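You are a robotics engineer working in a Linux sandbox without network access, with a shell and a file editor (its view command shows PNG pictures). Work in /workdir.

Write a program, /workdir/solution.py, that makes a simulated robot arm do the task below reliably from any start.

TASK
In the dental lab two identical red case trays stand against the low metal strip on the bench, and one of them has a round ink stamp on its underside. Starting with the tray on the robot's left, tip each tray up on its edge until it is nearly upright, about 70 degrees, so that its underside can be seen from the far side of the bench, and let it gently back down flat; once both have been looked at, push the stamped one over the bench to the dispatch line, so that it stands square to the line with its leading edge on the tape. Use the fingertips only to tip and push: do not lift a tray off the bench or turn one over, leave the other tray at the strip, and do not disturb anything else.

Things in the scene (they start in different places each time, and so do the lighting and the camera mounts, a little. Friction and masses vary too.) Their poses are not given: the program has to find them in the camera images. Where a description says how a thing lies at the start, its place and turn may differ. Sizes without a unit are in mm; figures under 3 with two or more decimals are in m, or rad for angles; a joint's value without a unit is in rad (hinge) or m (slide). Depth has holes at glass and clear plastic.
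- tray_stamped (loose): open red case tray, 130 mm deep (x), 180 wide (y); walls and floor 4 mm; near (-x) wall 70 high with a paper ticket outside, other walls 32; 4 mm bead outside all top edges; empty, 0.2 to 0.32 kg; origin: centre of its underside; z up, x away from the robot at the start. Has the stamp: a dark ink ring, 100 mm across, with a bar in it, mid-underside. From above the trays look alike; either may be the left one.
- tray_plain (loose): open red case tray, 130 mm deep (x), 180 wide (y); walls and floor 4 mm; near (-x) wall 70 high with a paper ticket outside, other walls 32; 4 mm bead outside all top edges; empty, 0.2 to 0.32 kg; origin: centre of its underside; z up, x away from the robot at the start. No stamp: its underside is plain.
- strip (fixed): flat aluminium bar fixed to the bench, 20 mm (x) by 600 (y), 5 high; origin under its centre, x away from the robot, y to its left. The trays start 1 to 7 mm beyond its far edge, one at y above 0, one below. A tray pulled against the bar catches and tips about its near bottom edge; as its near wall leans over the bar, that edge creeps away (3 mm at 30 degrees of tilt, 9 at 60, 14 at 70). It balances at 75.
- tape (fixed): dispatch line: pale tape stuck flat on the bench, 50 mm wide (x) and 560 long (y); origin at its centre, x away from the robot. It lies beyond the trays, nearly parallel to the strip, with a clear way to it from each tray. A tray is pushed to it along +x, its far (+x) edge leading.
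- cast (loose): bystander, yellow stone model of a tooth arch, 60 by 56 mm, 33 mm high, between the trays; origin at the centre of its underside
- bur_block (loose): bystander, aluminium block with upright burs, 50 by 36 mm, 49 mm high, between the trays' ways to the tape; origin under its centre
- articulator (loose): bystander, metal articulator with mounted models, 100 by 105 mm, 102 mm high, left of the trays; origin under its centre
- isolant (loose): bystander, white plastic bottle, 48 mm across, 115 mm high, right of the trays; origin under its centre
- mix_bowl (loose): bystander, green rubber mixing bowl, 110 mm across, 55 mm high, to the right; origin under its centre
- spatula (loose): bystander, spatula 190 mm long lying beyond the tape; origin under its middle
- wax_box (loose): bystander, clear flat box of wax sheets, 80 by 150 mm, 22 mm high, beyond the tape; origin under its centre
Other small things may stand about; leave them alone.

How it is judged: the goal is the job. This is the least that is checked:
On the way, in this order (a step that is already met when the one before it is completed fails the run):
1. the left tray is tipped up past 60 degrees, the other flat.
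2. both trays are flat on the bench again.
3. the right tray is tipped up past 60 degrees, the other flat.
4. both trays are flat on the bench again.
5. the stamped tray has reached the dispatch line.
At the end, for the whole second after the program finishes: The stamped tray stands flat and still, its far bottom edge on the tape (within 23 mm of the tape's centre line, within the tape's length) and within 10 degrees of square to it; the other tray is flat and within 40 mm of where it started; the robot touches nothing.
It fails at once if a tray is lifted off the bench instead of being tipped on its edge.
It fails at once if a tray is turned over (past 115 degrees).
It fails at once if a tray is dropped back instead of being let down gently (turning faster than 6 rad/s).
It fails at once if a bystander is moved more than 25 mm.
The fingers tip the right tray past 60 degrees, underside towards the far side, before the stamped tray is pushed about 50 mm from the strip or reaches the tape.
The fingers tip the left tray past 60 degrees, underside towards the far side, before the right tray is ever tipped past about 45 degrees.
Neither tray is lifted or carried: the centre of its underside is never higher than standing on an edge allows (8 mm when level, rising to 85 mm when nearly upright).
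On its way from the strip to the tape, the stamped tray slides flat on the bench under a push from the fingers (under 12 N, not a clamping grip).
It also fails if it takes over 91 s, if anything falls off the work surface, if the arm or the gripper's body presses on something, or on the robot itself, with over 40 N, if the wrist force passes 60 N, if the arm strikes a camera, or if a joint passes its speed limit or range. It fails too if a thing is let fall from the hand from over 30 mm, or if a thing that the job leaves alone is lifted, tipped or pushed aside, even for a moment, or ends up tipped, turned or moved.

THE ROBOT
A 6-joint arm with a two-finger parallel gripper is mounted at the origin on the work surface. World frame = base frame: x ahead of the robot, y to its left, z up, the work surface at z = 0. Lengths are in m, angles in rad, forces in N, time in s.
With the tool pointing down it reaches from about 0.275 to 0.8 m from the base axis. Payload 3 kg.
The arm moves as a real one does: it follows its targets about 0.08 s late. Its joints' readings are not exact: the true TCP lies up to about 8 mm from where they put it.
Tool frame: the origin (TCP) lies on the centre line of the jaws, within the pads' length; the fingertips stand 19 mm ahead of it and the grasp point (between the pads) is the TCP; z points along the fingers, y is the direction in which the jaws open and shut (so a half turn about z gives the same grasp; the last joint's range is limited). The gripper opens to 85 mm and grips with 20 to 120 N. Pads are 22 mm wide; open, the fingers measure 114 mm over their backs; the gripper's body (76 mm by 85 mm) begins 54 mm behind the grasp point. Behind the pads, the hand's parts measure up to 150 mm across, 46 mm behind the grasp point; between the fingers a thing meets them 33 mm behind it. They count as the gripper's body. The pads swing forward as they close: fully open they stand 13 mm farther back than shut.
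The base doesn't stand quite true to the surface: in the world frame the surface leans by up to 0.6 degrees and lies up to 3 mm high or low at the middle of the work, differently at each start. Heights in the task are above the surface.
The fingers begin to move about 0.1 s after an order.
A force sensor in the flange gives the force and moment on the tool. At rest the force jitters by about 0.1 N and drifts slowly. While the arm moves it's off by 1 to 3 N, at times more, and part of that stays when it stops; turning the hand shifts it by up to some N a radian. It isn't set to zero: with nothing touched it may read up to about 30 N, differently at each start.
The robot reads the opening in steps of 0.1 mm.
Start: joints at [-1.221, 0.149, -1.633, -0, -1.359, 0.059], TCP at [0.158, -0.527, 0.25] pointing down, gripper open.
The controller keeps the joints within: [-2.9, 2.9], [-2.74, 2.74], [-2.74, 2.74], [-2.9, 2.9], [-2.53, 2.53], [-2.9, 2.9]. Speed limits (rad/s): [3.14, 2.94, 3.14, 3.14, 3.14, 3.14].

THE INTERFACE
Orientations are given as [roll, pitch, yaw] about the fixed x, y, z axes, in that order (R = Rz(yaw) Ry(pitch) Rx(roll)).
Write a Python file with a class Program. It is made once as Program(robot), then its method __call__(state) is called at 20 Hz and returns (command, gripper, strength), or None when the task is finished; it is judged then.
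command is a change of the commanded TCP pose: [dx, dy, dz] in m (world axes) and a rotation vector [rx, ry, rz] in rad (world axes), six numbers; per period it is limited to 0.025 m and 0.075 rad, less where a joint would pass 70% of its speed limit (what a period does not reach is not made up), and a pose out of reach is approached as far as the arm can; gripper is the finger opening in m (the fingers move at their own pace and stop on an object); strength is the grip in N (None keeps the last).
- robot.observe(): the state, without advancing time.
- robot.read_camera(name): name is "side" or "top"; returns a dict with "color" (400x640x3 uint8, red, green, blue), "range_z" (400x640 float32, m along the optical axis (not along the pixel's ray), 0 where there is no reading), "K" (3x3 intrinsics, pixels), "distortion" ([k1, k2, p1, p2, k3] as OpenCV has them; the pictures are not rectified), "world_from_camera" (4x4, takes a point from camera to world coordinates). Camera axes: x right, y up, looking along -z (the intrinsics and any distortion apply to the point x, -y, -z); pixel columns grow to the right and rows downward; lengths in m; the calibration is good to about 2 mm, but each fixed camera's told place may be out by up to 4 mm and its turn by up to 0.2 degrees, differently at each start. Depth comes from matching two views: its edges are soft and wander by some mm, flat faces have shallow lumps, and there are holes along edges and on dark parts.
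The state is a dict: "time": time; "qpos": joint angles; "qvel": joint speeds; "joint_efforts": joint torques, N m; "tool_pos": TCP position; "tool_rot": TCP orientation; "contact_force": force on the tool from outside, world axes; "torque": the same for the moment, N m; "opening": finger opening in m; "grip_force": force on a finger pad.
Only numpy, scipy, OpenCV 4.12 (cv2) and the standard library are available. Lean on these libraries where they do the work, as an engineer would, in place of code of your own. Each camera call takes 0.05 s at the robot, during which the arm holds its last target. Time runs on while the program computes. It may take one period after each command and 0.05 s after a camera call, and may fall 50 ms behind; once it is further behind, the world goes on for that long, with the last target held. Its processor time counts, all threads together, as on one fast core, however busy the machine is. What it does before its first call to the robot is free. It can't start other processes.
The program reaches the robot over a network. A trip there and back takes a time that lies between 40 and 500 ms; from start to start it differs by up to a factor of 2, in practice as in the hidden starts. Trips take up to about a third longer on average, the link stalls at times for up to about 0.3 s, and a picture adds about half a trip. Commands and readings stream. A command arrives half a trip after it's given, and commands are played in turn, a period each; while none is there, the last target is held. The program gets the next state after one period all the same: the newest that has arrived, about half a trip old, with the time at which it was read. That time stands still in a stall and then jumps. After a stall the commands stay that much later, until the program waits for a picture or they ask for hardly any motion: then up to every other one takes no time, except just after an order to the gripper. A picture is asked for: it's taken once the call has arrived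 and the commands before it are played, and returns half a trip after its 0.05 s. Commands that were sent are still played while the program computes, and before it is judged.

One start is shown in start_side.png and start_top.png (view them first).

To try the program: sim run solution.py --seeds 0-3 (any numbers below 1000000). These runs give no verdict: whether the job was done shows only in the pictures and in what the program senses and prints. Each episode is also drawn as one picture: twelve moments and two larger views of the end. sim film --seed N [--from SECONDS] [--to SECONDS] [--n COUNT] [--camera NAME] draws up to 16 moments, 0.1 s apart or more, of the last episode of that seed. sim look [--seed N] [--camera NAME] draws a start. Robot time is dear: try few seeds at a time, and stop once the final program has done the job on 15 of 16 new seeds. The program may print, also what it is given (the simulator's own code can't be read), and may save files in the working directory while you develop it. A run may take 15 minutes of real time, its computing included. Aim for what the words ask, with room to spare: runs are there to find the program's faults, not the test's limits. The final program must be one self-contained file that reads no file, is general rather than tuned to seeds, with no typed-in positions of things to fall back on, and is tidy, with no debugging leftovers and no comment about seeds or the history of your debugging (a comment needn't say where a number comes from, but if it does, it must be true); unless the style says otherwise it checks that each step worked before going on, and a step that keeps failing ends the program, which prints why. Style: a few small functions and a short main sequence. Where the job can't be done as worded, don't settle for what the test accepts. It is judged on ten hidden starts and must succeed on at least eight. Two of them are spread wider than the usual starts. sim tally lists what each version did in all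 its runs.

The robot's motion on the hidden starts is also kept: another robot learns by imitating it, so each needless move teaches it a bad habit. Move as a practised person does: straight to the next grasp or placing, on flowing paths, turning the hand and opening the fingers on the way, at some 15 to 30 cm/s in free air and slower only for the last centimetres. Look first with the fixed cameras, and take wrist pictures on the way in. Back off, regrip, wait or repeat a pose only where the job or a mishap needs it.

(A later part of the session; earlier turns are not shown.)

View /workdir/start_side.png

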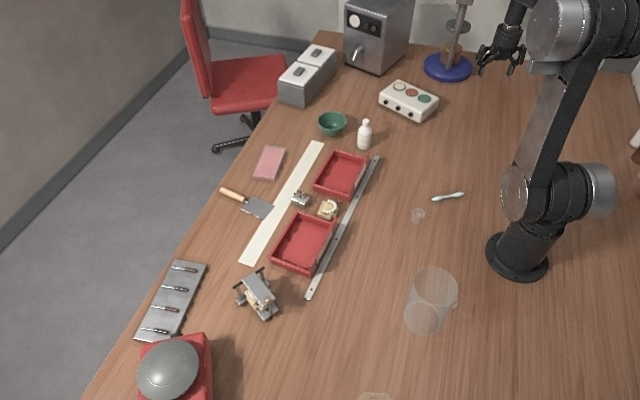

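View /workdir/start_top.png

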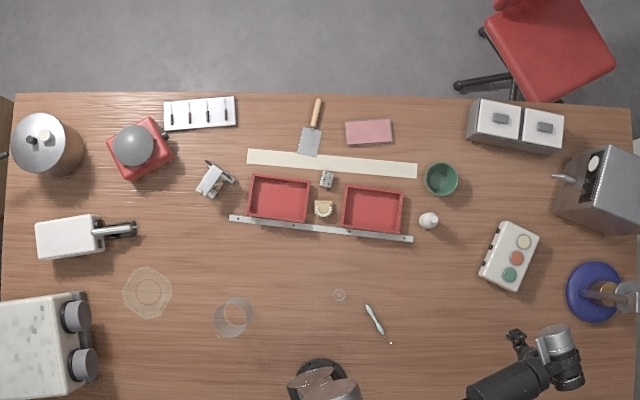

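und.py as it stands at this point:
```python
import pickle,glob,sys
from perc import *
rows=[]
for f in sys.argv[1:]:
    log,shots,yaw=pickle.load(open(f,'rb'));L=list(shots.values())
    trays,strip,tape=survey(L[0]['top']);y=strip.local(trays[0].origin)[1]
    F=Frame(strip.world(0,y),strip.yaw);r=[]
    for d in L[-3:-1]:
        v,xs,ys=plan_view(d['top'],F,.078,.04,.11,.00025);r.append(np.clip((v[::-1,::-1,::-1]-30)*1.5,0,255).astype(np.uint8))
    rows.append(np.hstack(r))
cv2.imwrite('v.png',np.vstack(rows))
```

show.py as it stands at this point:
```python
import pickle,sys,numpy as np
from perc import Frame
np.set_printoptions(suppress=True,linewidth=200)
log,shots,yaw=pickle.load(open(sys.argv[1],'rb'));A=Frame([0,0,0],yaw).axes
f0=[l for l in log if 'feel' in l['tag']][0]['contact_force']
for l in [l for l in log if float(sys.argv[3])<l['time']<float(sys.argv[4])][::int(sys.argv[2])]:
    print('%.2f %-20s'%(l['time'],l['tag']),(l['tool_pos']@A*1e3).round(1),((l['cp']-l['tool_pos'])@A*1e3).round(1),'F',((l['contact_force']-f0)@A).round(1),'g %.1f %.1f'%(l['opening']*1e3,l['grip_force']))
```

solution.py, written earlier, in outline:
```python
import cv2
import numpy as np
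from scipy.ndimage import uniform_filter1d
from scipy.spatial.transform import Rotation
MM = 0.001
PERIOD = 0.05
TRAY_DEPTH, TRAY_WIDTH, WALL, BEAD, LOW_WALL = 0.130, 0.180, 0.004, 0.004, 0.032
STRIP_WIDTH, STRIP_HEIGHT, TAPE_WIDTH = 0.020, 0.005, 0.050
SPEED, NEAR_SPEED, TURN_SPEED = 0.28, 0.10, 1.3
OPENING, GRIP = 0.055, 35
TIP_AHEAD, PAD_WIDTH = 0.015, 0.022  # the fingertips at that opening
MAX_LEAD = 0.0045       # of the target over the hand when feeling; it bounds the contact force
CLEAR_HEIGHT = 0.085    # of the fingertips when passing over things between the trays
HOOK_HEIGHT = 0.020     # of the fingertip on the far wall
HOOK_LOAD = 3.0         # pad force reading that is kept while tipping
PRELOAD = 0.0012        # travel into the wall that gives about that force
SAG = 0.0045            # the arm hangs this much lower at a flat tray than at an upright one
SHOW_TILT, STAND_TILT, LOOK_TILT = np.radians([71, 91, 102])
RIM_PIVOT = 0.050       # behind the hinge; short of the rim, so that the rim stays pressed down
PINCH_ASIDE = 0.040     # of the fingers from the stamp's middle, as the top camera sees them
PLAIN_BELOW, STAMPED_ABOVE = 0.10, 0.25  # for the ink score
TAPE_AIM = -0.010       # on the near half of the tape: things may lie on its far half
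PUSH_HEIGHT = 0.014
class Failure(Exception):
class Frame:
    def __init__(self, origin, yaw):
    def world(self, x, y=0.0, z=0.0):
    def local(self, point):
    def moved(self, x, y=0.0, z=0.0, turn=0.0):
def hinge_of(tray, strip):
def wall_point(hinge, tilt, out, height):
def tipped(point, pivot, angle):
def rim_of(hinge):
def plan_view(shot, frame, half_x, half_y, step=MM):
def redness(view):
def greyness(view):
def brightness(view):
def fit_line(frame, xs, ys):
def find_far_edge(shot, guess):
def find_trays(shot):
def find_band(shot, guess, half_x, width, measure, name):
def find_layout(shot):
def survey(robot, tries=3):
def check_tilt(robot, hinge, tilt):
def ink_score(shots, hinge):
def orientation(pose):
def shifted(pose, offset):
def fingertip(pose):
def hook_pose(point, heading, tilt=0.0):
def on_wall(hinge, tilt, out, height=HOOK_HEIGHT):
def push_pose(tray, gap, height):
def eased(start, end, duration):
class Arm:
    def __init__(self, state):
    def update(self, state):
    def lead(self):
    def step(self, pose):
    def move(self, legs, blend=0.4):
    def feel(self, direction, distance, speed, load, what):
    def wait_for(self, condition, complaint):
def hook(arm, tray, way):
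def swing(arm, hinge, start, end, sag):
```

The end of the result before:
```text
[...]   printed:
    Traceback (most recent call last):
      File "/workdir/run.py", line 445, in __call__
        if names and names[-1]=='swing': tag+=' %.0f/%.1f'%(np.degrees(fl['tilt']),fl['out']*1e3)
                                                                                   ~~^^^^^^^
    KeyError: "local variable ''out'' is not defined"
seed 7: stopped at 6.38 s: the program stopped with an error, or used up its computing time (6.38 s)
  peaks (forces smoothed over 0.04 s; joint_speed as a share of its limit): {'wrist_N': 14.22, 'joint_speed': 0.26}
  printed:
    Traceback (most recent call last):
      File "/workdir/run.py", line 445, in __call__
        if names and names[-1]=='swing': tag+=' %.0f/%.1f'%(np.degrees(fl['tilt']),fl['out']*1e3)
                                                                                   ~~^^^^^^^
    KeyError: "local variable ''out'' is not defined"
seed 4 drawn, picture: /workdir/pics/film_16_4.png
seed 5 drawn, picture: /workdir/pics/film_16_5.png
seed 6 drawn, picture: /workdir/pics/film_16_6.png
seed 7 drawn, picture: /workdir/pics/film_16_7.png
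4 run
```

```bash
cd /workdir; sed -i "s/fl\['out'\]/fl['give']/" wrap.py; (cat solution.py; echo BOTH=0; cat wrap.py) > run.py; sim run run.py --seeds 4-5
```

```text
seed 4: ran (44.11 s)
  peaks (forces smoothed over 0.04 s; joint_speed as a share of its limit): {'wrist_N': 25.24, 'joint_speed': 0.4}
  printed:
    The right tray has the stamp.
    Leading edge -14 mm from the tape's centre line, -0.9 degrees from square.
    /workdir/data/s_0.44162.pkl
seed 5: ran (43.61 s, 0.05 s of it while the program computed)
  peaks (forces smoothed over 0.04 s; joint_speed as a share of its limit): {'wrist_N': 24.57, 'joint_speed': 0.4}
  printed:
    The right tray has the stamp.
    Leading edge -14 mm from the tape's centre line, -2.5 degrees from square.
    /workdir/data/s_0.44092.pkl
seed 4 drawn, picture: /workdir/pics/film_18_4.png
seed 5 drawn, picture: /workdir/pics/film_18_5.png
2 run
```

```bash
cd /workdir; cat > und.py <<'E'
import pickle,glob,sys
from solution import *
def looks(f):
    log,shots,yaw=pickle.load(open(f,'rb'));L=[d['top'] for d in shots.values() if 'top' in d]
    trays,strip,tape=find_layout(L[0])
    return [(L[1+3*i:4+3*i],hinge_of(trays[i],strip)) for i in range((len(L)-1)//3)]
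if __name__=='__main__':
  rows=[]
  for f in sys.argv[1:]:
    for sh,h in looks(f):
        c=tipped(wall_point(h,STAND_TILT,-.065,0),rim_of(h),LOOK_TILT-STAND_TILT)
        vs=[plan_view(s,Frame(c,h.yaw),.03,.105,.00033) for s in sh];v=np.mean([a[0] for a in vs],0);_,xs,ys=vs[0]
        cm=lambda a:cv2.applyColorMap(np.clip(a,0,255).astype(np.uint8),cv2.COLORMAP_TURBO)
        ims=[np.clip((v[...,::-1]-30)*1.5,0,255).astype(np.uint8),cm(redness(v)*1100+20)]
        for im in ims:
            for x in(-.011,.011):
                for y in(-.09,-.05,0,.05,.09): cv2.circle(im,(int((y+.105)/.00033),int((x+.03)/.00033)),2,(255,255,255),-1)
        p=np.full_like(ims[0],255);b=v[abs(xs)<.005].mean(0)
        for val,col in((redness(b)*800+10,(0,0,255)),(b[:,0]*.8,(0,0,0)),(b[:,1]*.8,(0,160,0))):
            cv2.polylines(p,[np.int32(np.c_[np.arange(len(ys)),val])],0,col)
        p[10]=200;p[:,[int(.055/.00033),int(.155/.00033)]]=200;p[0]=0
        rows.append(np.hstack([i[::-1,::-1] for i in ims+[p]]))
  cv2.imwrite('v.png',np.vstack(rows))
E
sim run run.py --seeds 6-8; python3 und.py $(ls -tr data/s_*); ls -tr data/s_*
```

View /workdir/v.png

View /workdir/pics/film_18_5.png

```text
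seed 6: ran (43.68 s)
  peaks (forces smoothed over 0.04 s; joint_speed as a share of its limit): {'wrist_N': 26.45, 'joint_speed': 0.38}
  printed:
    The right tray has the stamp.
    Leading edge -13 mm from the tape's centre line, -1.5 degrees from square.
    /workdir/data/s_0.47982.pkl
seed 7: ran (43.13 s, 0.06 s of it while the program computed)
  peaks (forces smoothed over 0.04 s; joint_speed as a share of its limit): {'wrist_N': 24.3, 'joint_speed': 0.4}
  printed:
    The right tray has the stamp.
    Leading edge -16 mm from the tape's centre line, -3.7 degrees from square.
    /workdir/data/s_0.42173.pkl
seed 8: ran (44.49 s)
  peaks (forces smoothed over 0.04 s; joint_speed as a share of its limit): {'wrist_N': 28.89, 'joint_speed': 0.38}
  printed:
    The right tray has the stamp.
    Leading edge -12 mm from the tape's centre line, -1.1 degrees from square.
    /workdir/data/s_0.46811.pkl
seed 6 drawn, picture: /workdir/pics/film_21_6.png
seed 7 drawn, picture: /workdir/pics/film_21_7.png
seed 8 drawn, picture: /workdir/pics/film_21_8.png
3 run
data/s_0.44092.pkl
data/s_0.44162.pkl
data/s_0.42173.pkl
data/s_0.47982.pkl
data/s_0.46811.pkl
```

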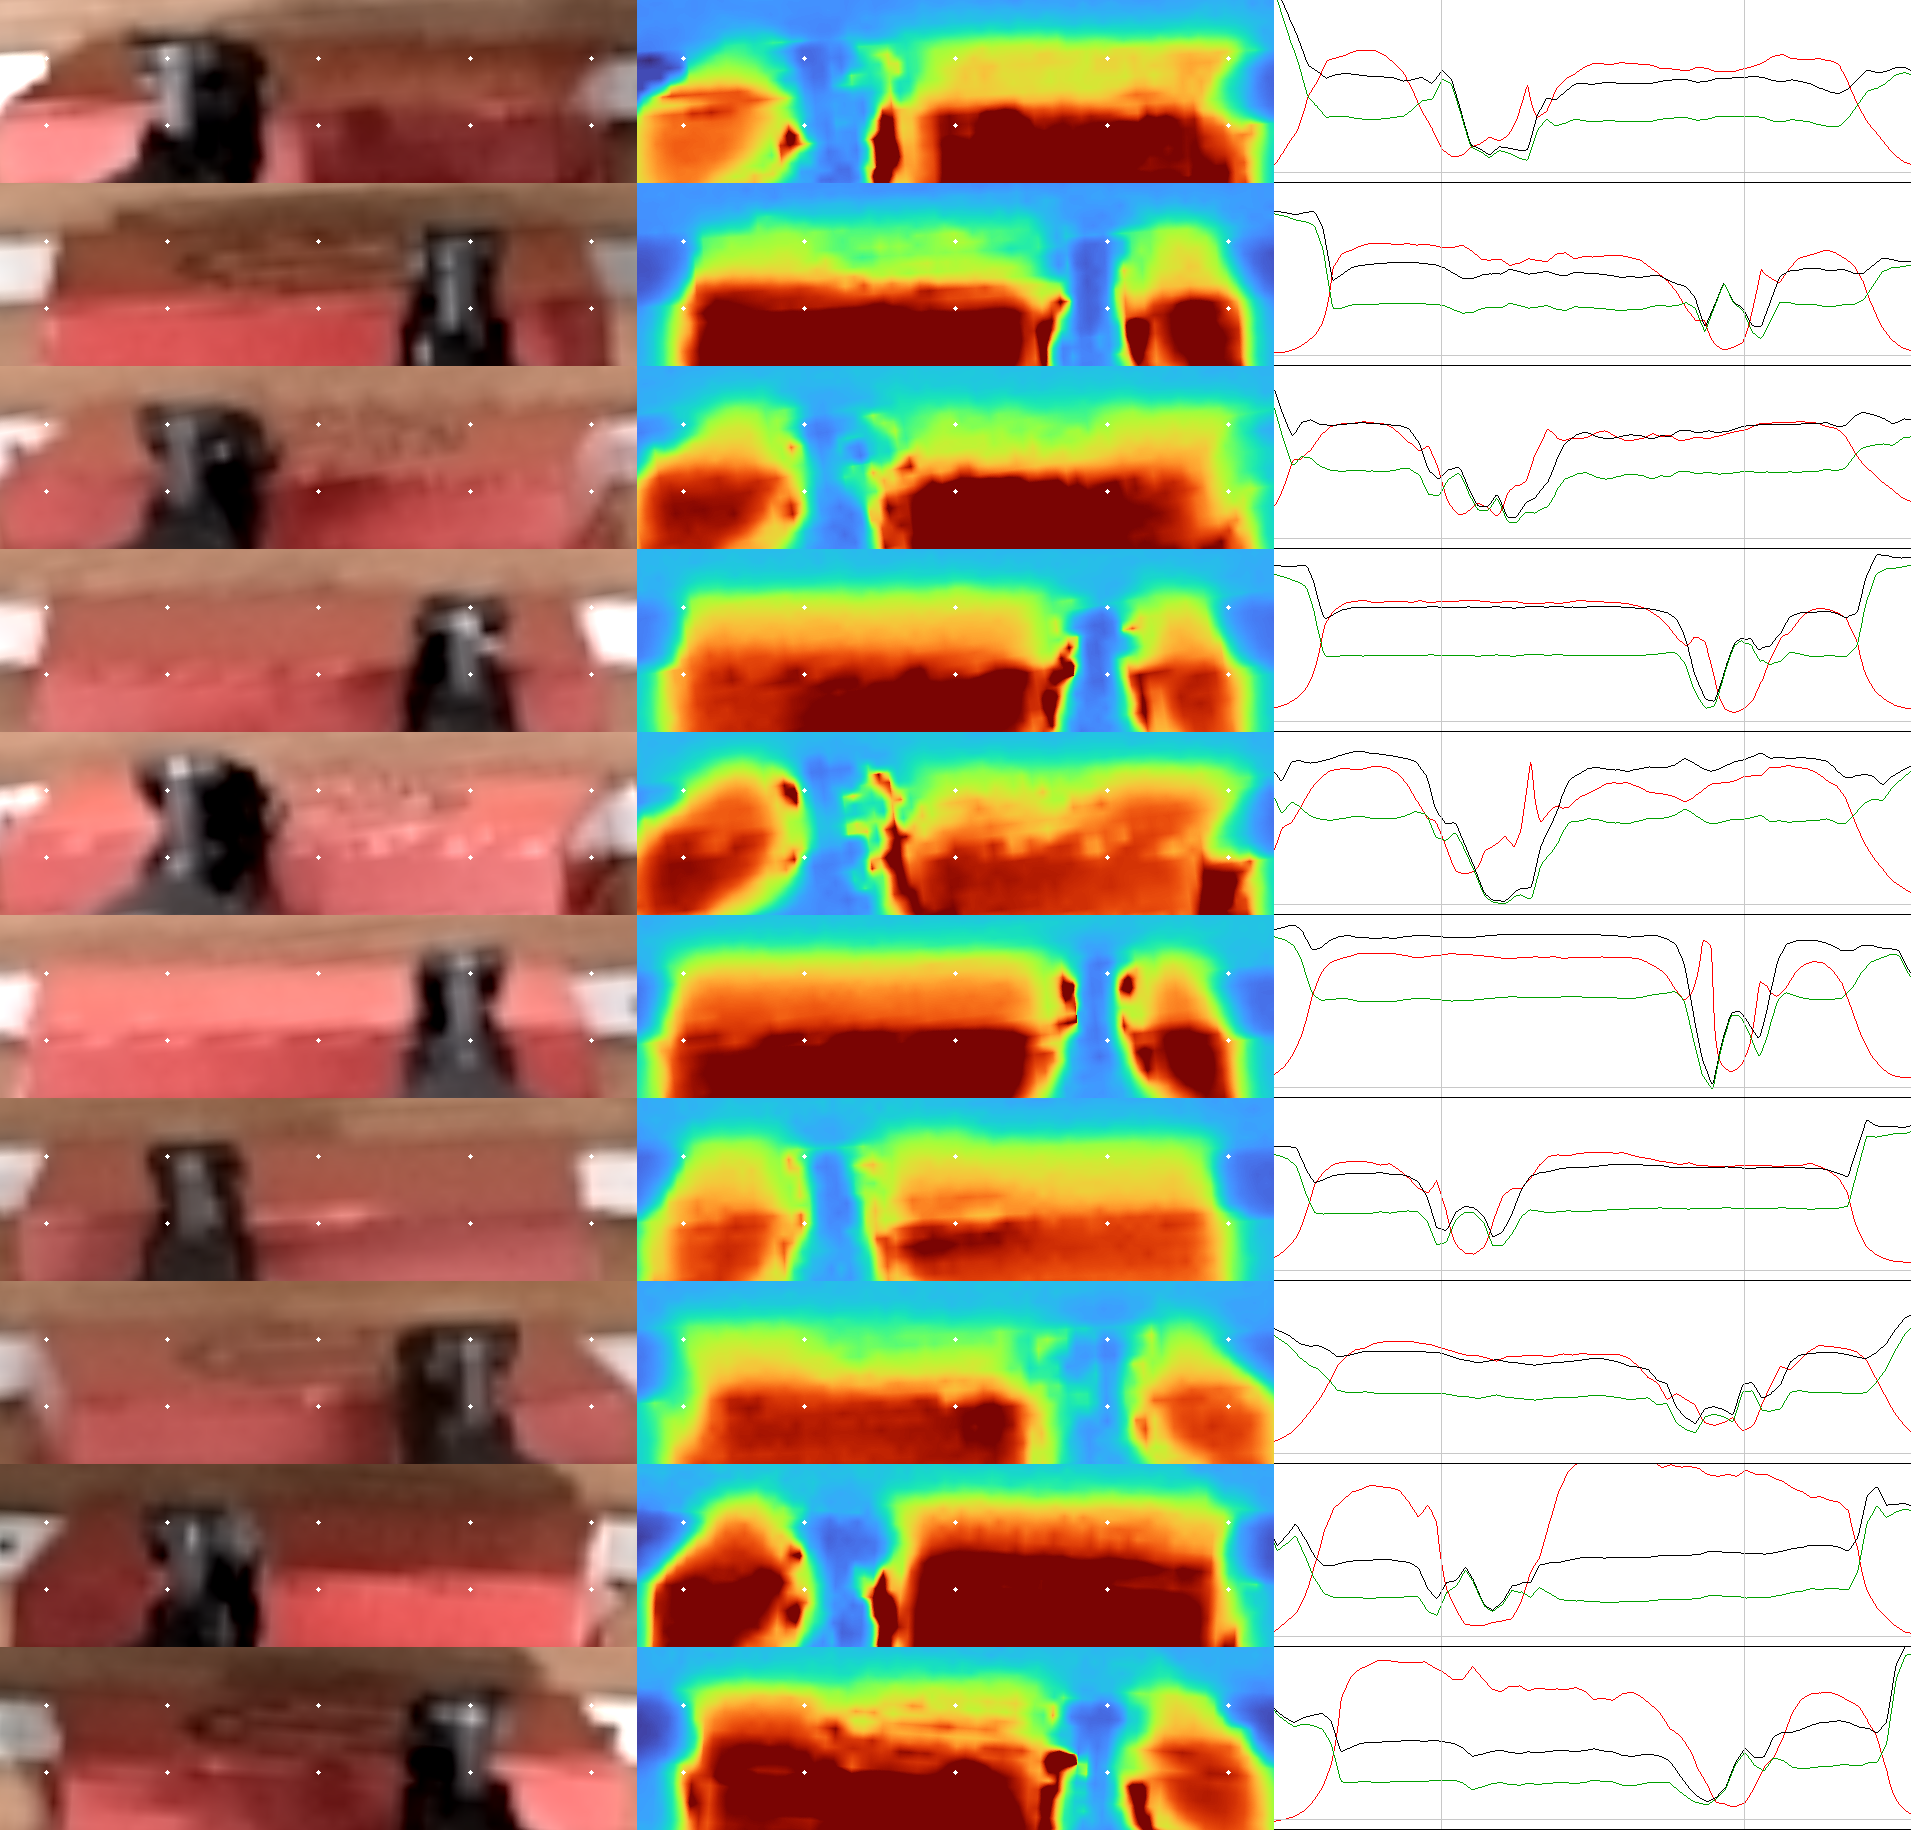

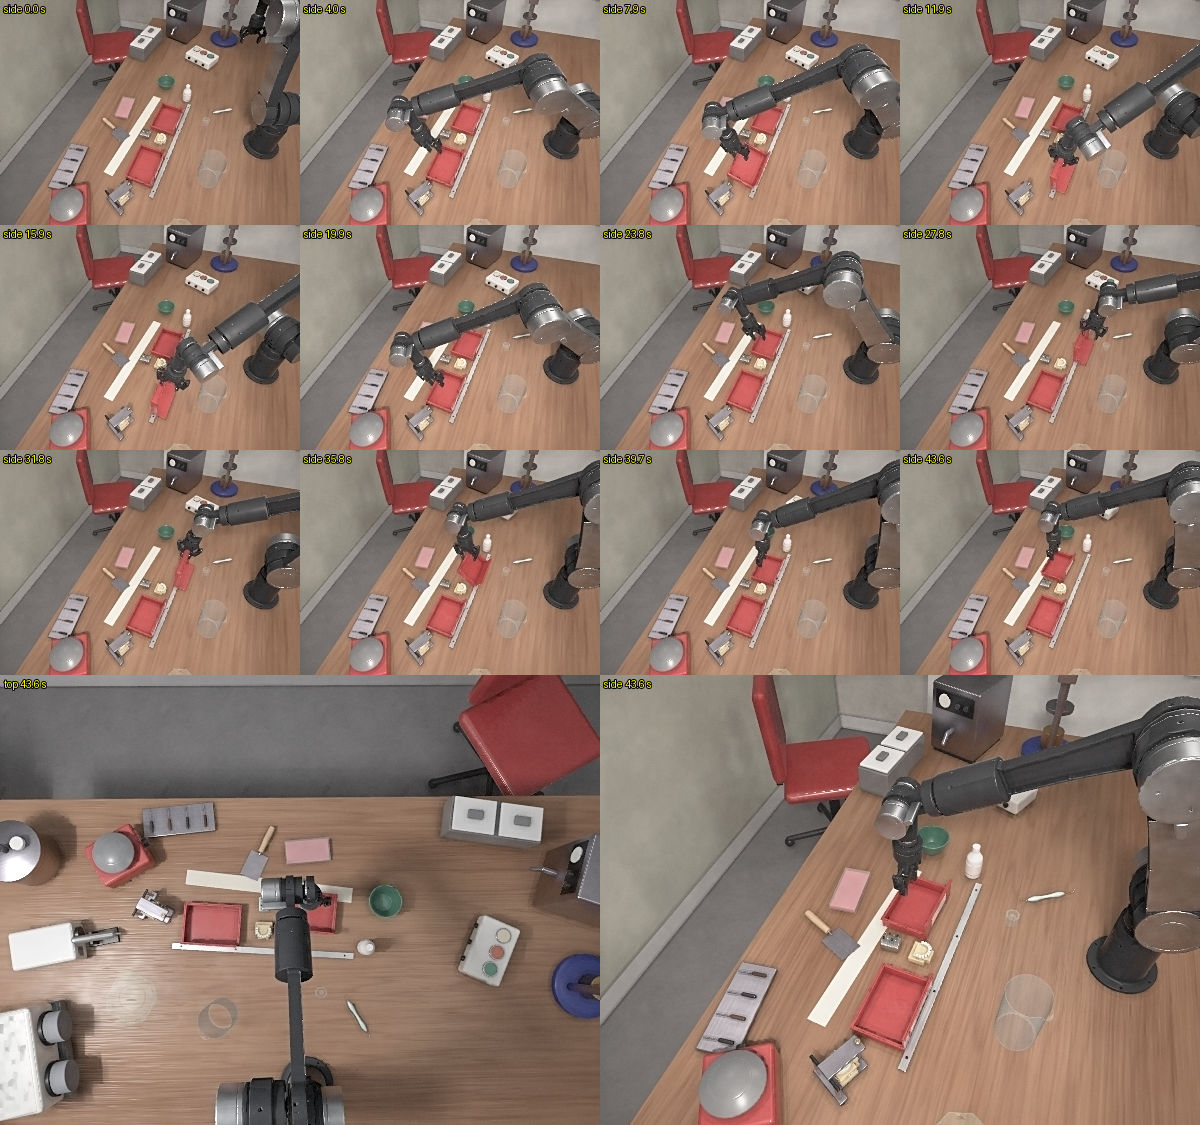

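```bash
cd /workdir; cat > feat.py <<'E'
from und import *
for f in sys.argv[1:]:
    for i,(sh,h) in enumerate(looks(f)):
        o=1-2*i
        c=tipped(wall_point(h,STAND_TILT,-.065,0),rim_of(h),LOOK_TILT-STAND_TILT);out=[]
        for n in(3,1):
          for dx in(.002,.005,.008):
            vs=[plan_view(s,Frame(c,h.yaw).moved(dx),.03,.09) for s in sh[-n:]];v=np.mean([a[0] for a in vs],0);_,xs,ys=vs[0];ys=-o*ys
            rows=abs(xs)<.0055;mid=(ys>0)&(ys<.042);fl=(ys>.056)&(ys<.072)
            L=v.mean(-1);bh=cv2.morphologyEx(L,cv2.MORPH_BLACKHAT,np.ones((9,9)))
            C=v@[1,-2,1]
            m=lambda a,k:a[rows][:,k].mean()
            out.append('%5.1f %4.1f %5.2f'%(100*m(bh,mid)/m(L,mid),100*m(bh,fl)/m(L,fl),1-m(C,mid)/m(C,fl)))
        print(f[7:14],i,' | '.join(out))
E
python3 feat.py $(ls -tr data/s_*); python3 - <<'E'
import pickle,glob,numpy as np,itertools
for f in sorted(glob.glob('/workdir/data/s_*')):
    log,_,_=pickle.load(open(f,'rb'));q=np.array([l['qpos'] for l in log]);print(f,q.min(0).round(2),q.max(0).round(2));s=''
    for k,g in itertools.groupby(log,lambda l:l['tag'].split(' ')[0]):
        g=list(g)
        if k.endswith('under.move'): f0=g[-1]['contact_force'][2]
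        if k.endswith('swing'): a=[l['grip_force'] for l in g[4:-3]];s+=' swing %.1f-%.1f'%(min(a),max(a))
        if k.endswith('lean'): s+=' lean '+','.join('%.0f'%(l['contact_force'][2]-f0) for l in g[::3])
    print(s)
E
python3 show.py data/s_0.42173.pkl 2 35.8 43; sim tally
```

```text
0.44092 0   0.8  1.8  0.06 |   0.9  1.9  0.02 |   2.0  3.6 -0.00 |   0.9  1.7  0.04 |   1.2  1.8  0.01 |   2.4  3.8 -0.01
0.44092 1   5.1  0.7  0.23 |   3.5  0.4  0.24 |   3.5  1.1  0.23 |   5.4  0.7  0.22 |   3.8  0.5  0.24 |   3.8  1.4  0.23
0.44162 0   2.8  0.7  0.20 |   3.6  0.7  0.23 |   4.4  1.5  0.25 |   3.1  0.9  0.21 |   3.9  1.0  0.24 |   4.8  1.7  0.25
0.44162 1   0.6  0.5  0.00 |   0.5  0.5 -0.00 |   1.1  1.3 -0.00 |   1.0  0.9  0.01 |   0.9  0.6  0.01 |   1.5  1.3  0.00
0.42173 0   2.6  1.2  0.20 |   3.6  1.1  0.24 |   4.0  0.8  0.26 |   3.4  1.5  0.19 |   4.5  1.3  0.23 |   4.8  1.0  0.25
0.42173 1   0.1  0.1 -0.01 |   0.1  0.1 -0.01 |   0.1  0.2 -0.01 |   0.2  0.3 -0.00 |   0.2  0.3 -0.00 |   0.3  0.2 -0.01
0.47982 0   0.6  0.4 -0.04 |   0.7  0.4 -0.02 |   1.0  0.8 -0.01 |   1.1  0.5 -0.04 |   1.1  0.5 -0.03 |   1.3  0.7 -0.02
0.47982 1   3.5  0.5  0.23 |   3.5  0.7  0.26 |   3.8  1.3  0.28 |   4.4  0.9  0.24 |   4.3  0.9  0.27 |   4.4  1.4  0.28
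0.46811 0   2.2  1.1 -0.04 |   1.4  0.9 -0.03 |   1.0  0.7 -0.02 |   3.1  1.6 -0.03 |   1.8  1.4 -0.03 |   1.2  1.2 -0.02
0.46811 1   8.2  1.3  0.25 |   8.6  0.6  0.28 |   7.4  1.1  0.28 |   8.0  2.3  0.26 |   7.5  1.6  0.29 |   6.3  2.0  0.30
/workdir/data/s_0.42173.pkl [-1.22 -0.41 -2.41 -0.35 -1.68 -1.55] [ 0.79  0.94 -1.    0.19 -0.8   0.08]
 swing 1.3-4.7 lean 8,7,21,15,13,15,17,19,19,19,15,13,10,7,10 swing 1.9-11.3 swing 1.2-4.4 lean 9,9,20,11,11,13,14,15,14,20,16,15,12,9,17 swing 0.8-13.7
/workdir/data/s_0.44092.pkl [-1.22 -0.47 -2.45 -0.37 -1.67 -1.49] [ 0.86  0.94 -1.02  0.21 -0.81  0.16]
 swing 1.5-4.6 lean 5,7,22,16,15,18,20,18,19,18,13,12,8,4,13 swing 0.6-11.3 swing 1.3-4.7 lean 6,9,19,12,14,15,16,17,16,23,17,16,14,10,16 swing 0.9-12.9
/workdir/data/s_0.44162.pkl [-1.22 -0.53 -2.48 -0.37 -1.64 -1.5 ] [ 0.81  0.87 -1.12  0.21 -0.85  0.13]
 swing 1.7-5.4 lean 11,8,22,16,12,15,18,20,21,21,18,16,13,10,13 swing 1.9-12.6 swing 1.6-5.2 lean 9,8,18,12,13,14,16,17,16,17,19,16,14,12,18 swing 0.8-14.7
/workdir/data/s_0.46811.pkl [-1.22 -0.25 -2.28 -0.29 -1.64 -2.07] [ 0.74  0.85 -1.18  0.18 -0.81  0.06]
 swing 1.6-4.7 lean 9,9,21,15,15,17,18,20,20,19,18,18,16,11,16 swing 1.0-14.1 swing 1.1-4.7 lean 9,9,20,15,14,16,18,19,19,19,19,17,14,9,16 swing 0.3-14.9
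/workdir/data/s_0.47982.pkl [-1.22 -0.31 -2.34 -0.18 -1.65 -2.25] [ 0.34  0.89 -1.12  0.24 -0.79  0.06]
 swing 1.5-5.0 lean 9,9,20,14,13,15,17,18,17,17,16,15,14,10,14 swing 0.9-14.1 swing 1.3-5.1 lean 9,9,21,16,15,18,15,18,18,18,19,18,15,12,16 swing 0.4-14.8
35.81 tip.swing 6/-0.1     [548.1  12.3  73.4] [ 3.9 -1.  -7.4] F [ 2.1  0.2 -0.7] g 55.0 1.3
35.91 tip.swing 4/-0.2     [550.1  11.9  68.9] [ 2.8 -0.6 -6.7] F [ 1.   0.5 -0.4] g 55.0 1.0
36.01 tip.swing 2/-0.4     [551.7  11.5  64.9] [ 1.9 -0.2 -5.7] F [ 1.3  1.  -1.1] g 55.0 1.2
36.11 tip.swing 1/-0.5     [552.9  11.2  61.5] [ 1.1  0.1 -4.7] F [2.3 0.9 0.1] g 55.0 1.3
36.21 tip.swing 0/-0.6     [553.7  11.   58.8] [ 0.5  0.3 -3.5] F [2.  0.8 0.4] g 55.0 1.3
36.31 tip.swing 0/-0.8     [554.2  11.   56.7] [ 0.1  0.3 -2.3] F [2.2 1.  0. ] g 55.0 1.5
36.41 dispatch.push.move   [554.5  11.   55.4] [ 0.1  0.3 -1. ] F [ 3.2  1.5 -0.5] g 55.0 1.7
36.65 dispatch.push.move   [554.6  11.   54.8] [ 1.7  0.2 -0.4] F [4.2 0.8 0.3] g 55.0 2.2
36.75 dispatch.push.move   [554.7  11.   55.1] [ 4.6  0.2 -0.8] F [ 1.4  0.7 -0.5] g 55.0 1.0
36.85 dispatch.push.move   [555.8  11.1  55.3] [ 7.7  0.2 -0.4] F [-1.1 -0.5 -0.9] g 55.0 0.3
36.95 dispatch.push.move   [559.3  11.3  55.1] [ 8.8 -0.   5.5] F [-0.6  0.2 -0.3] g 55.0 0.0
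37.05 dispatch.push.move   [563.9  11.   56. ] [ 8.   0.2 16.4] F [-0.2 -0.6 -0.8] g 55.0 0.0
37.15 dispatch.push.move   [568.3  10.8  62. ] [ 5.8  0.4 24.8] F [ 0.4 -0.6 -0.7] g 55.0 0.0
37.25 dispatch.push.move   [571.   10.9  71.3] [ 3.4  0.4 29.6] F [-0.2 -0.3 -0.8] g 55.0 0.0
37.35 dispatch.push.move   [572.6  11.   84.4] [ 0.6  0.3 27.9] F [ 1.4  0.9 -0.6] g 55.0 0.0
37.45 dispatch.push.move   [576.   11.2 101.4] [-4.8  0.1 16. ] F [-1.1 -0.1 -0.7] g 55.0 0.0
37.55 dispatch.push.move   [574.9  11.1 115.2] [-6.4  0.2  1.9] F [-0.4 -0.2 -0.5] g 55.0 0.0
37.65 dispatch.push.move   [572.5  11.  119.6] [-6.7  0.3 -3.3] F [-0.7  0.5  0.1] g 55.0 0.0
37.75 dispatch.push.move   [569.5  10.8 118.8] [-6.5  0.5 -3.3] F [0.6 1.4 0.2] g 55.0 0.0
37.85 dispatch.push.move   [566.3  10.5 117.5] [-6.   0.7 -3. ] F [-0.3  0.4 -0.4] g 55.0 0.0
37.95 dispatch.push.move   [563.6  10.1 116.7] [-6.   1.2 -2.9] F [-0.2  1.4 -0.2] g 55.0 0.0
38.05 dispatch.push.move   [560.9   9.1 116. ] [-6.2  2.2 -3. ] F [-0.   0.7 -0.5] g 55.0 0.0
38.15 dispatch.push.move   [558.2   8.3 115.2] [-6.2  2.9 -3.1] F [0.1 2.2 0.1] g 55.0 0.0
38.25 dispatch.push.move   [555.5   7.6 114.4] [-6.2  3.7 -3.1] F [ 0.4  1.7 -0.6] g 55.0 0.0
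38.35 dispatch.push.move   [552.8   7.7 113.6] [-6.2  3.6 -4. ] F [ 0.9  1.8 -0.1] g 55.0 0.0
38.45 dispatch.push.move   [550.1   7.7 112.8] [ -5.6   3.6 -10.4] F [ 0.6  1.6 -0.4] g 55.0 0.0
38.55 dispatch.push.move   [547.7   7.7 110.8] [ -4.6   3.5 -20.7] F [ 1.   1.8 -0.3] g 55.0 0.0
38.65 dispatch.push.move   [546.1   7.8 103.8] [ -3.6   3.5 -28.3] F [0.9 1.6 1.3] g 55.0 0.0
38.75 dispatch.push.move   [545.1   7.8  92.2] [ -2.1   3.5 -32.6] F [ 1.1  1.9 -0.4] g 55.0 0.0
38.85 dispatch.push.move   [546.    7.8  80.8] [ -1.1   3.4 -33.5] F [0.7 2.1 0.5] g 55.0 0.0
38.95 dispatch.push.move   [547.3   7.8  66. ] [  0.7   3.4 -24.8] F [ 0.   3.1 -1.3] g 55.0 0.0
39.05 dispatch.push.move   [548.3   8.   51.6] [  3.8   3.3 -13. ] F [ 1.   1.9 -0.8] g 55.0 0.0
39.15 dispatch.push.move   [546.9   8.9  41. ] [10.6  2.4 -2.8] F [ 0.3  2.7 -0.3] g 55.0 0.0
39.25 dispatch.push.move   [549.1   9.8  36.9] [14.3  1.4  1.2] F [ 0.2  1.7 -1.3] g 55.0 0.0
39.35 dispatch.push.move   [557.4  10.6  37.9] [12.4  0.6  0.2] F [-0.3  2.2 -0.8] g 55.0 0.0
39.45 dispatch.push.move   [565.9  11.2  38.8] [10.7 -0.  -0.7] F [ 0.   2.  -1.2] g 55.0 0.3
39.55 dispatch.push.move   [571.9  11.6  38.9] [11.7 -0.5 -0.7] F [-1.9  2.   0.5] g 55.0 0.8
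39.65 dispatch.push.move   [578.4  12.   38.8] [12.2 -1.  -0.7] F [-1.8  1.5  1.6] g 55.0 0.7
39.75 dispatch.push.move   [585.4  12.6  38.8] [12.2 -1.5 -0.6] F [-1.7  1.1  1. ] g 55.0 0.7
39.85 dispatch.push.move   [592.3  13.1  38.7] [12.4 -2.1 -0.6] F [-1.8  1.4  0.6] g 55.0 0.7
39.95 dispatch.push.move   [599.2  13.6  38.7] [12.5 -2.6 -0.5] F [-1.6  2.   1.8] g 55.0 0.7
40.05 dispatch.push.move   [606.1  13.8  38.7] [12.5 -2.9 -0.5] F [-0.7  1.8  1.3] g 55.0 0.7
40.15 dispatch.push.move   [613.1  12.8  38.7] [12.5 -2.  -0.6] F [-1.7  2.5  0.5] g 55.0 0.7
40.25 dispatch.push.move   [620.1  11.8  38.7] [12.2 -1.  -0.5] F [-1.3  2.4  0.9] g 55.0 0.7
40.35 dispatch.push.move   [627.1  11.2  38.7] [10.3 -0.4 -0.5] F [-1.   1.3  1.1] g 55.0 0.7
40.45 dispatch.push.move   [633.6  10.8  38.6] [ 7.4 -0.  -0.5] F [-1.7  1.5  0.3] g 55.0 0.7
40.55 dispatch.push.move   [638.4  10.6  38.4] [ 4.6  0.2 -0.3] F [-0.9  2.1  0.2] g 55.0 0.7
40.65 dispatch.push.move   [641.5  10.5  38.4] [ 1.9  0.3 -0.3] F [-1.6  2.   0.7] g 55.0 0.7
40.75 dispatch.push.move   [643.2  10.5  38.4] [-0.5  0.2  0. ] F [-1.   1.7  0.1] g 55.0 0.6
40.85 dispatch.push.move   [643.4  10.5  38.4] [-2.6  0.2  0.7] F [-0.9  1.5 -0.1] g 55.0 0.5
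40.95 dispatch.push.move   [643.4  10.5  38.4] [-5.6  0.1  5.2] F [-1.2  1.7 -0.3] g 55.0 0.5
41.05 dispatch.push.move   [642.4  10.4  38.4] [-9.  -0.  15.8] F [ 0.9  1.4 -1.4] g 55.0 0.0
41.15 dispatch.push.move   [638.1  10.1  42.6] [-9.9  0.1 27. ] F [ 1.3  1.3 -1.7] g 55.0 0.0
41.25 dispatch.push.move   [632.4   9.7  54.9] [-8.5  0.3 30. ] F [ 0.6  1.9 -0.8] g 55.0 0.0
41.35 dispatch.push.move   [627.7   9.4  72.2] [-7.   0.5 26.6] F [-0.1  2.  -1.4] g 55.0 0.0
41.45 dispatch.push.move   [624.    9.2  88.7] [-5.1  0.6 18.3] F [ 0.4  2.  -1.9] g 55.0 0.0
41.55 dispatch.push.move   [621.1   9.  102.3] [-2.7  0.8  6.8] F [-0.   1.4 -0.7] g 55.0 0.0
version 1, probe.py: 6 runs, on seeds 0-5; peak wrist force 0 N, highest fall 0 mm, largest shift of a thing to be left alone 0 mm
version 2, run.py: 1 runs, on seeds 2; peak wrist force 30 N, highest fall 0 mm, largest shift of a thing to be left alone 4 mm
version 3, run.py: 1 runs, on seeds 2; peak wrist force 21 N, highest fall 0 mm, largest shift of a thing to be left alone 5 mm
version 4, run.py: 2 runs, on seeds 0-1; peak wrist force 26 N, highest fall 0 mm, largest shift of a thing to be left alone 4 mm
version 5, run.py: 2 runs, on seeds 3-4; peak wrist force 22 N, highest fall 0 mm, largest shift of a thing to be left alone 5 mm
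version 6, run.py: 4 runs, on seeds 4-7; peak wrist force 19 N, highest fall 0 mm, largest shift of a thing to be left alone 4 mm
version 7, run.py: 5 runs, on seeds 4-8; peak wrist force 29 N, highest fall 0 mm, largest shift of a thing to be left alone 81 mm
The program as it stands hasn't run.
```

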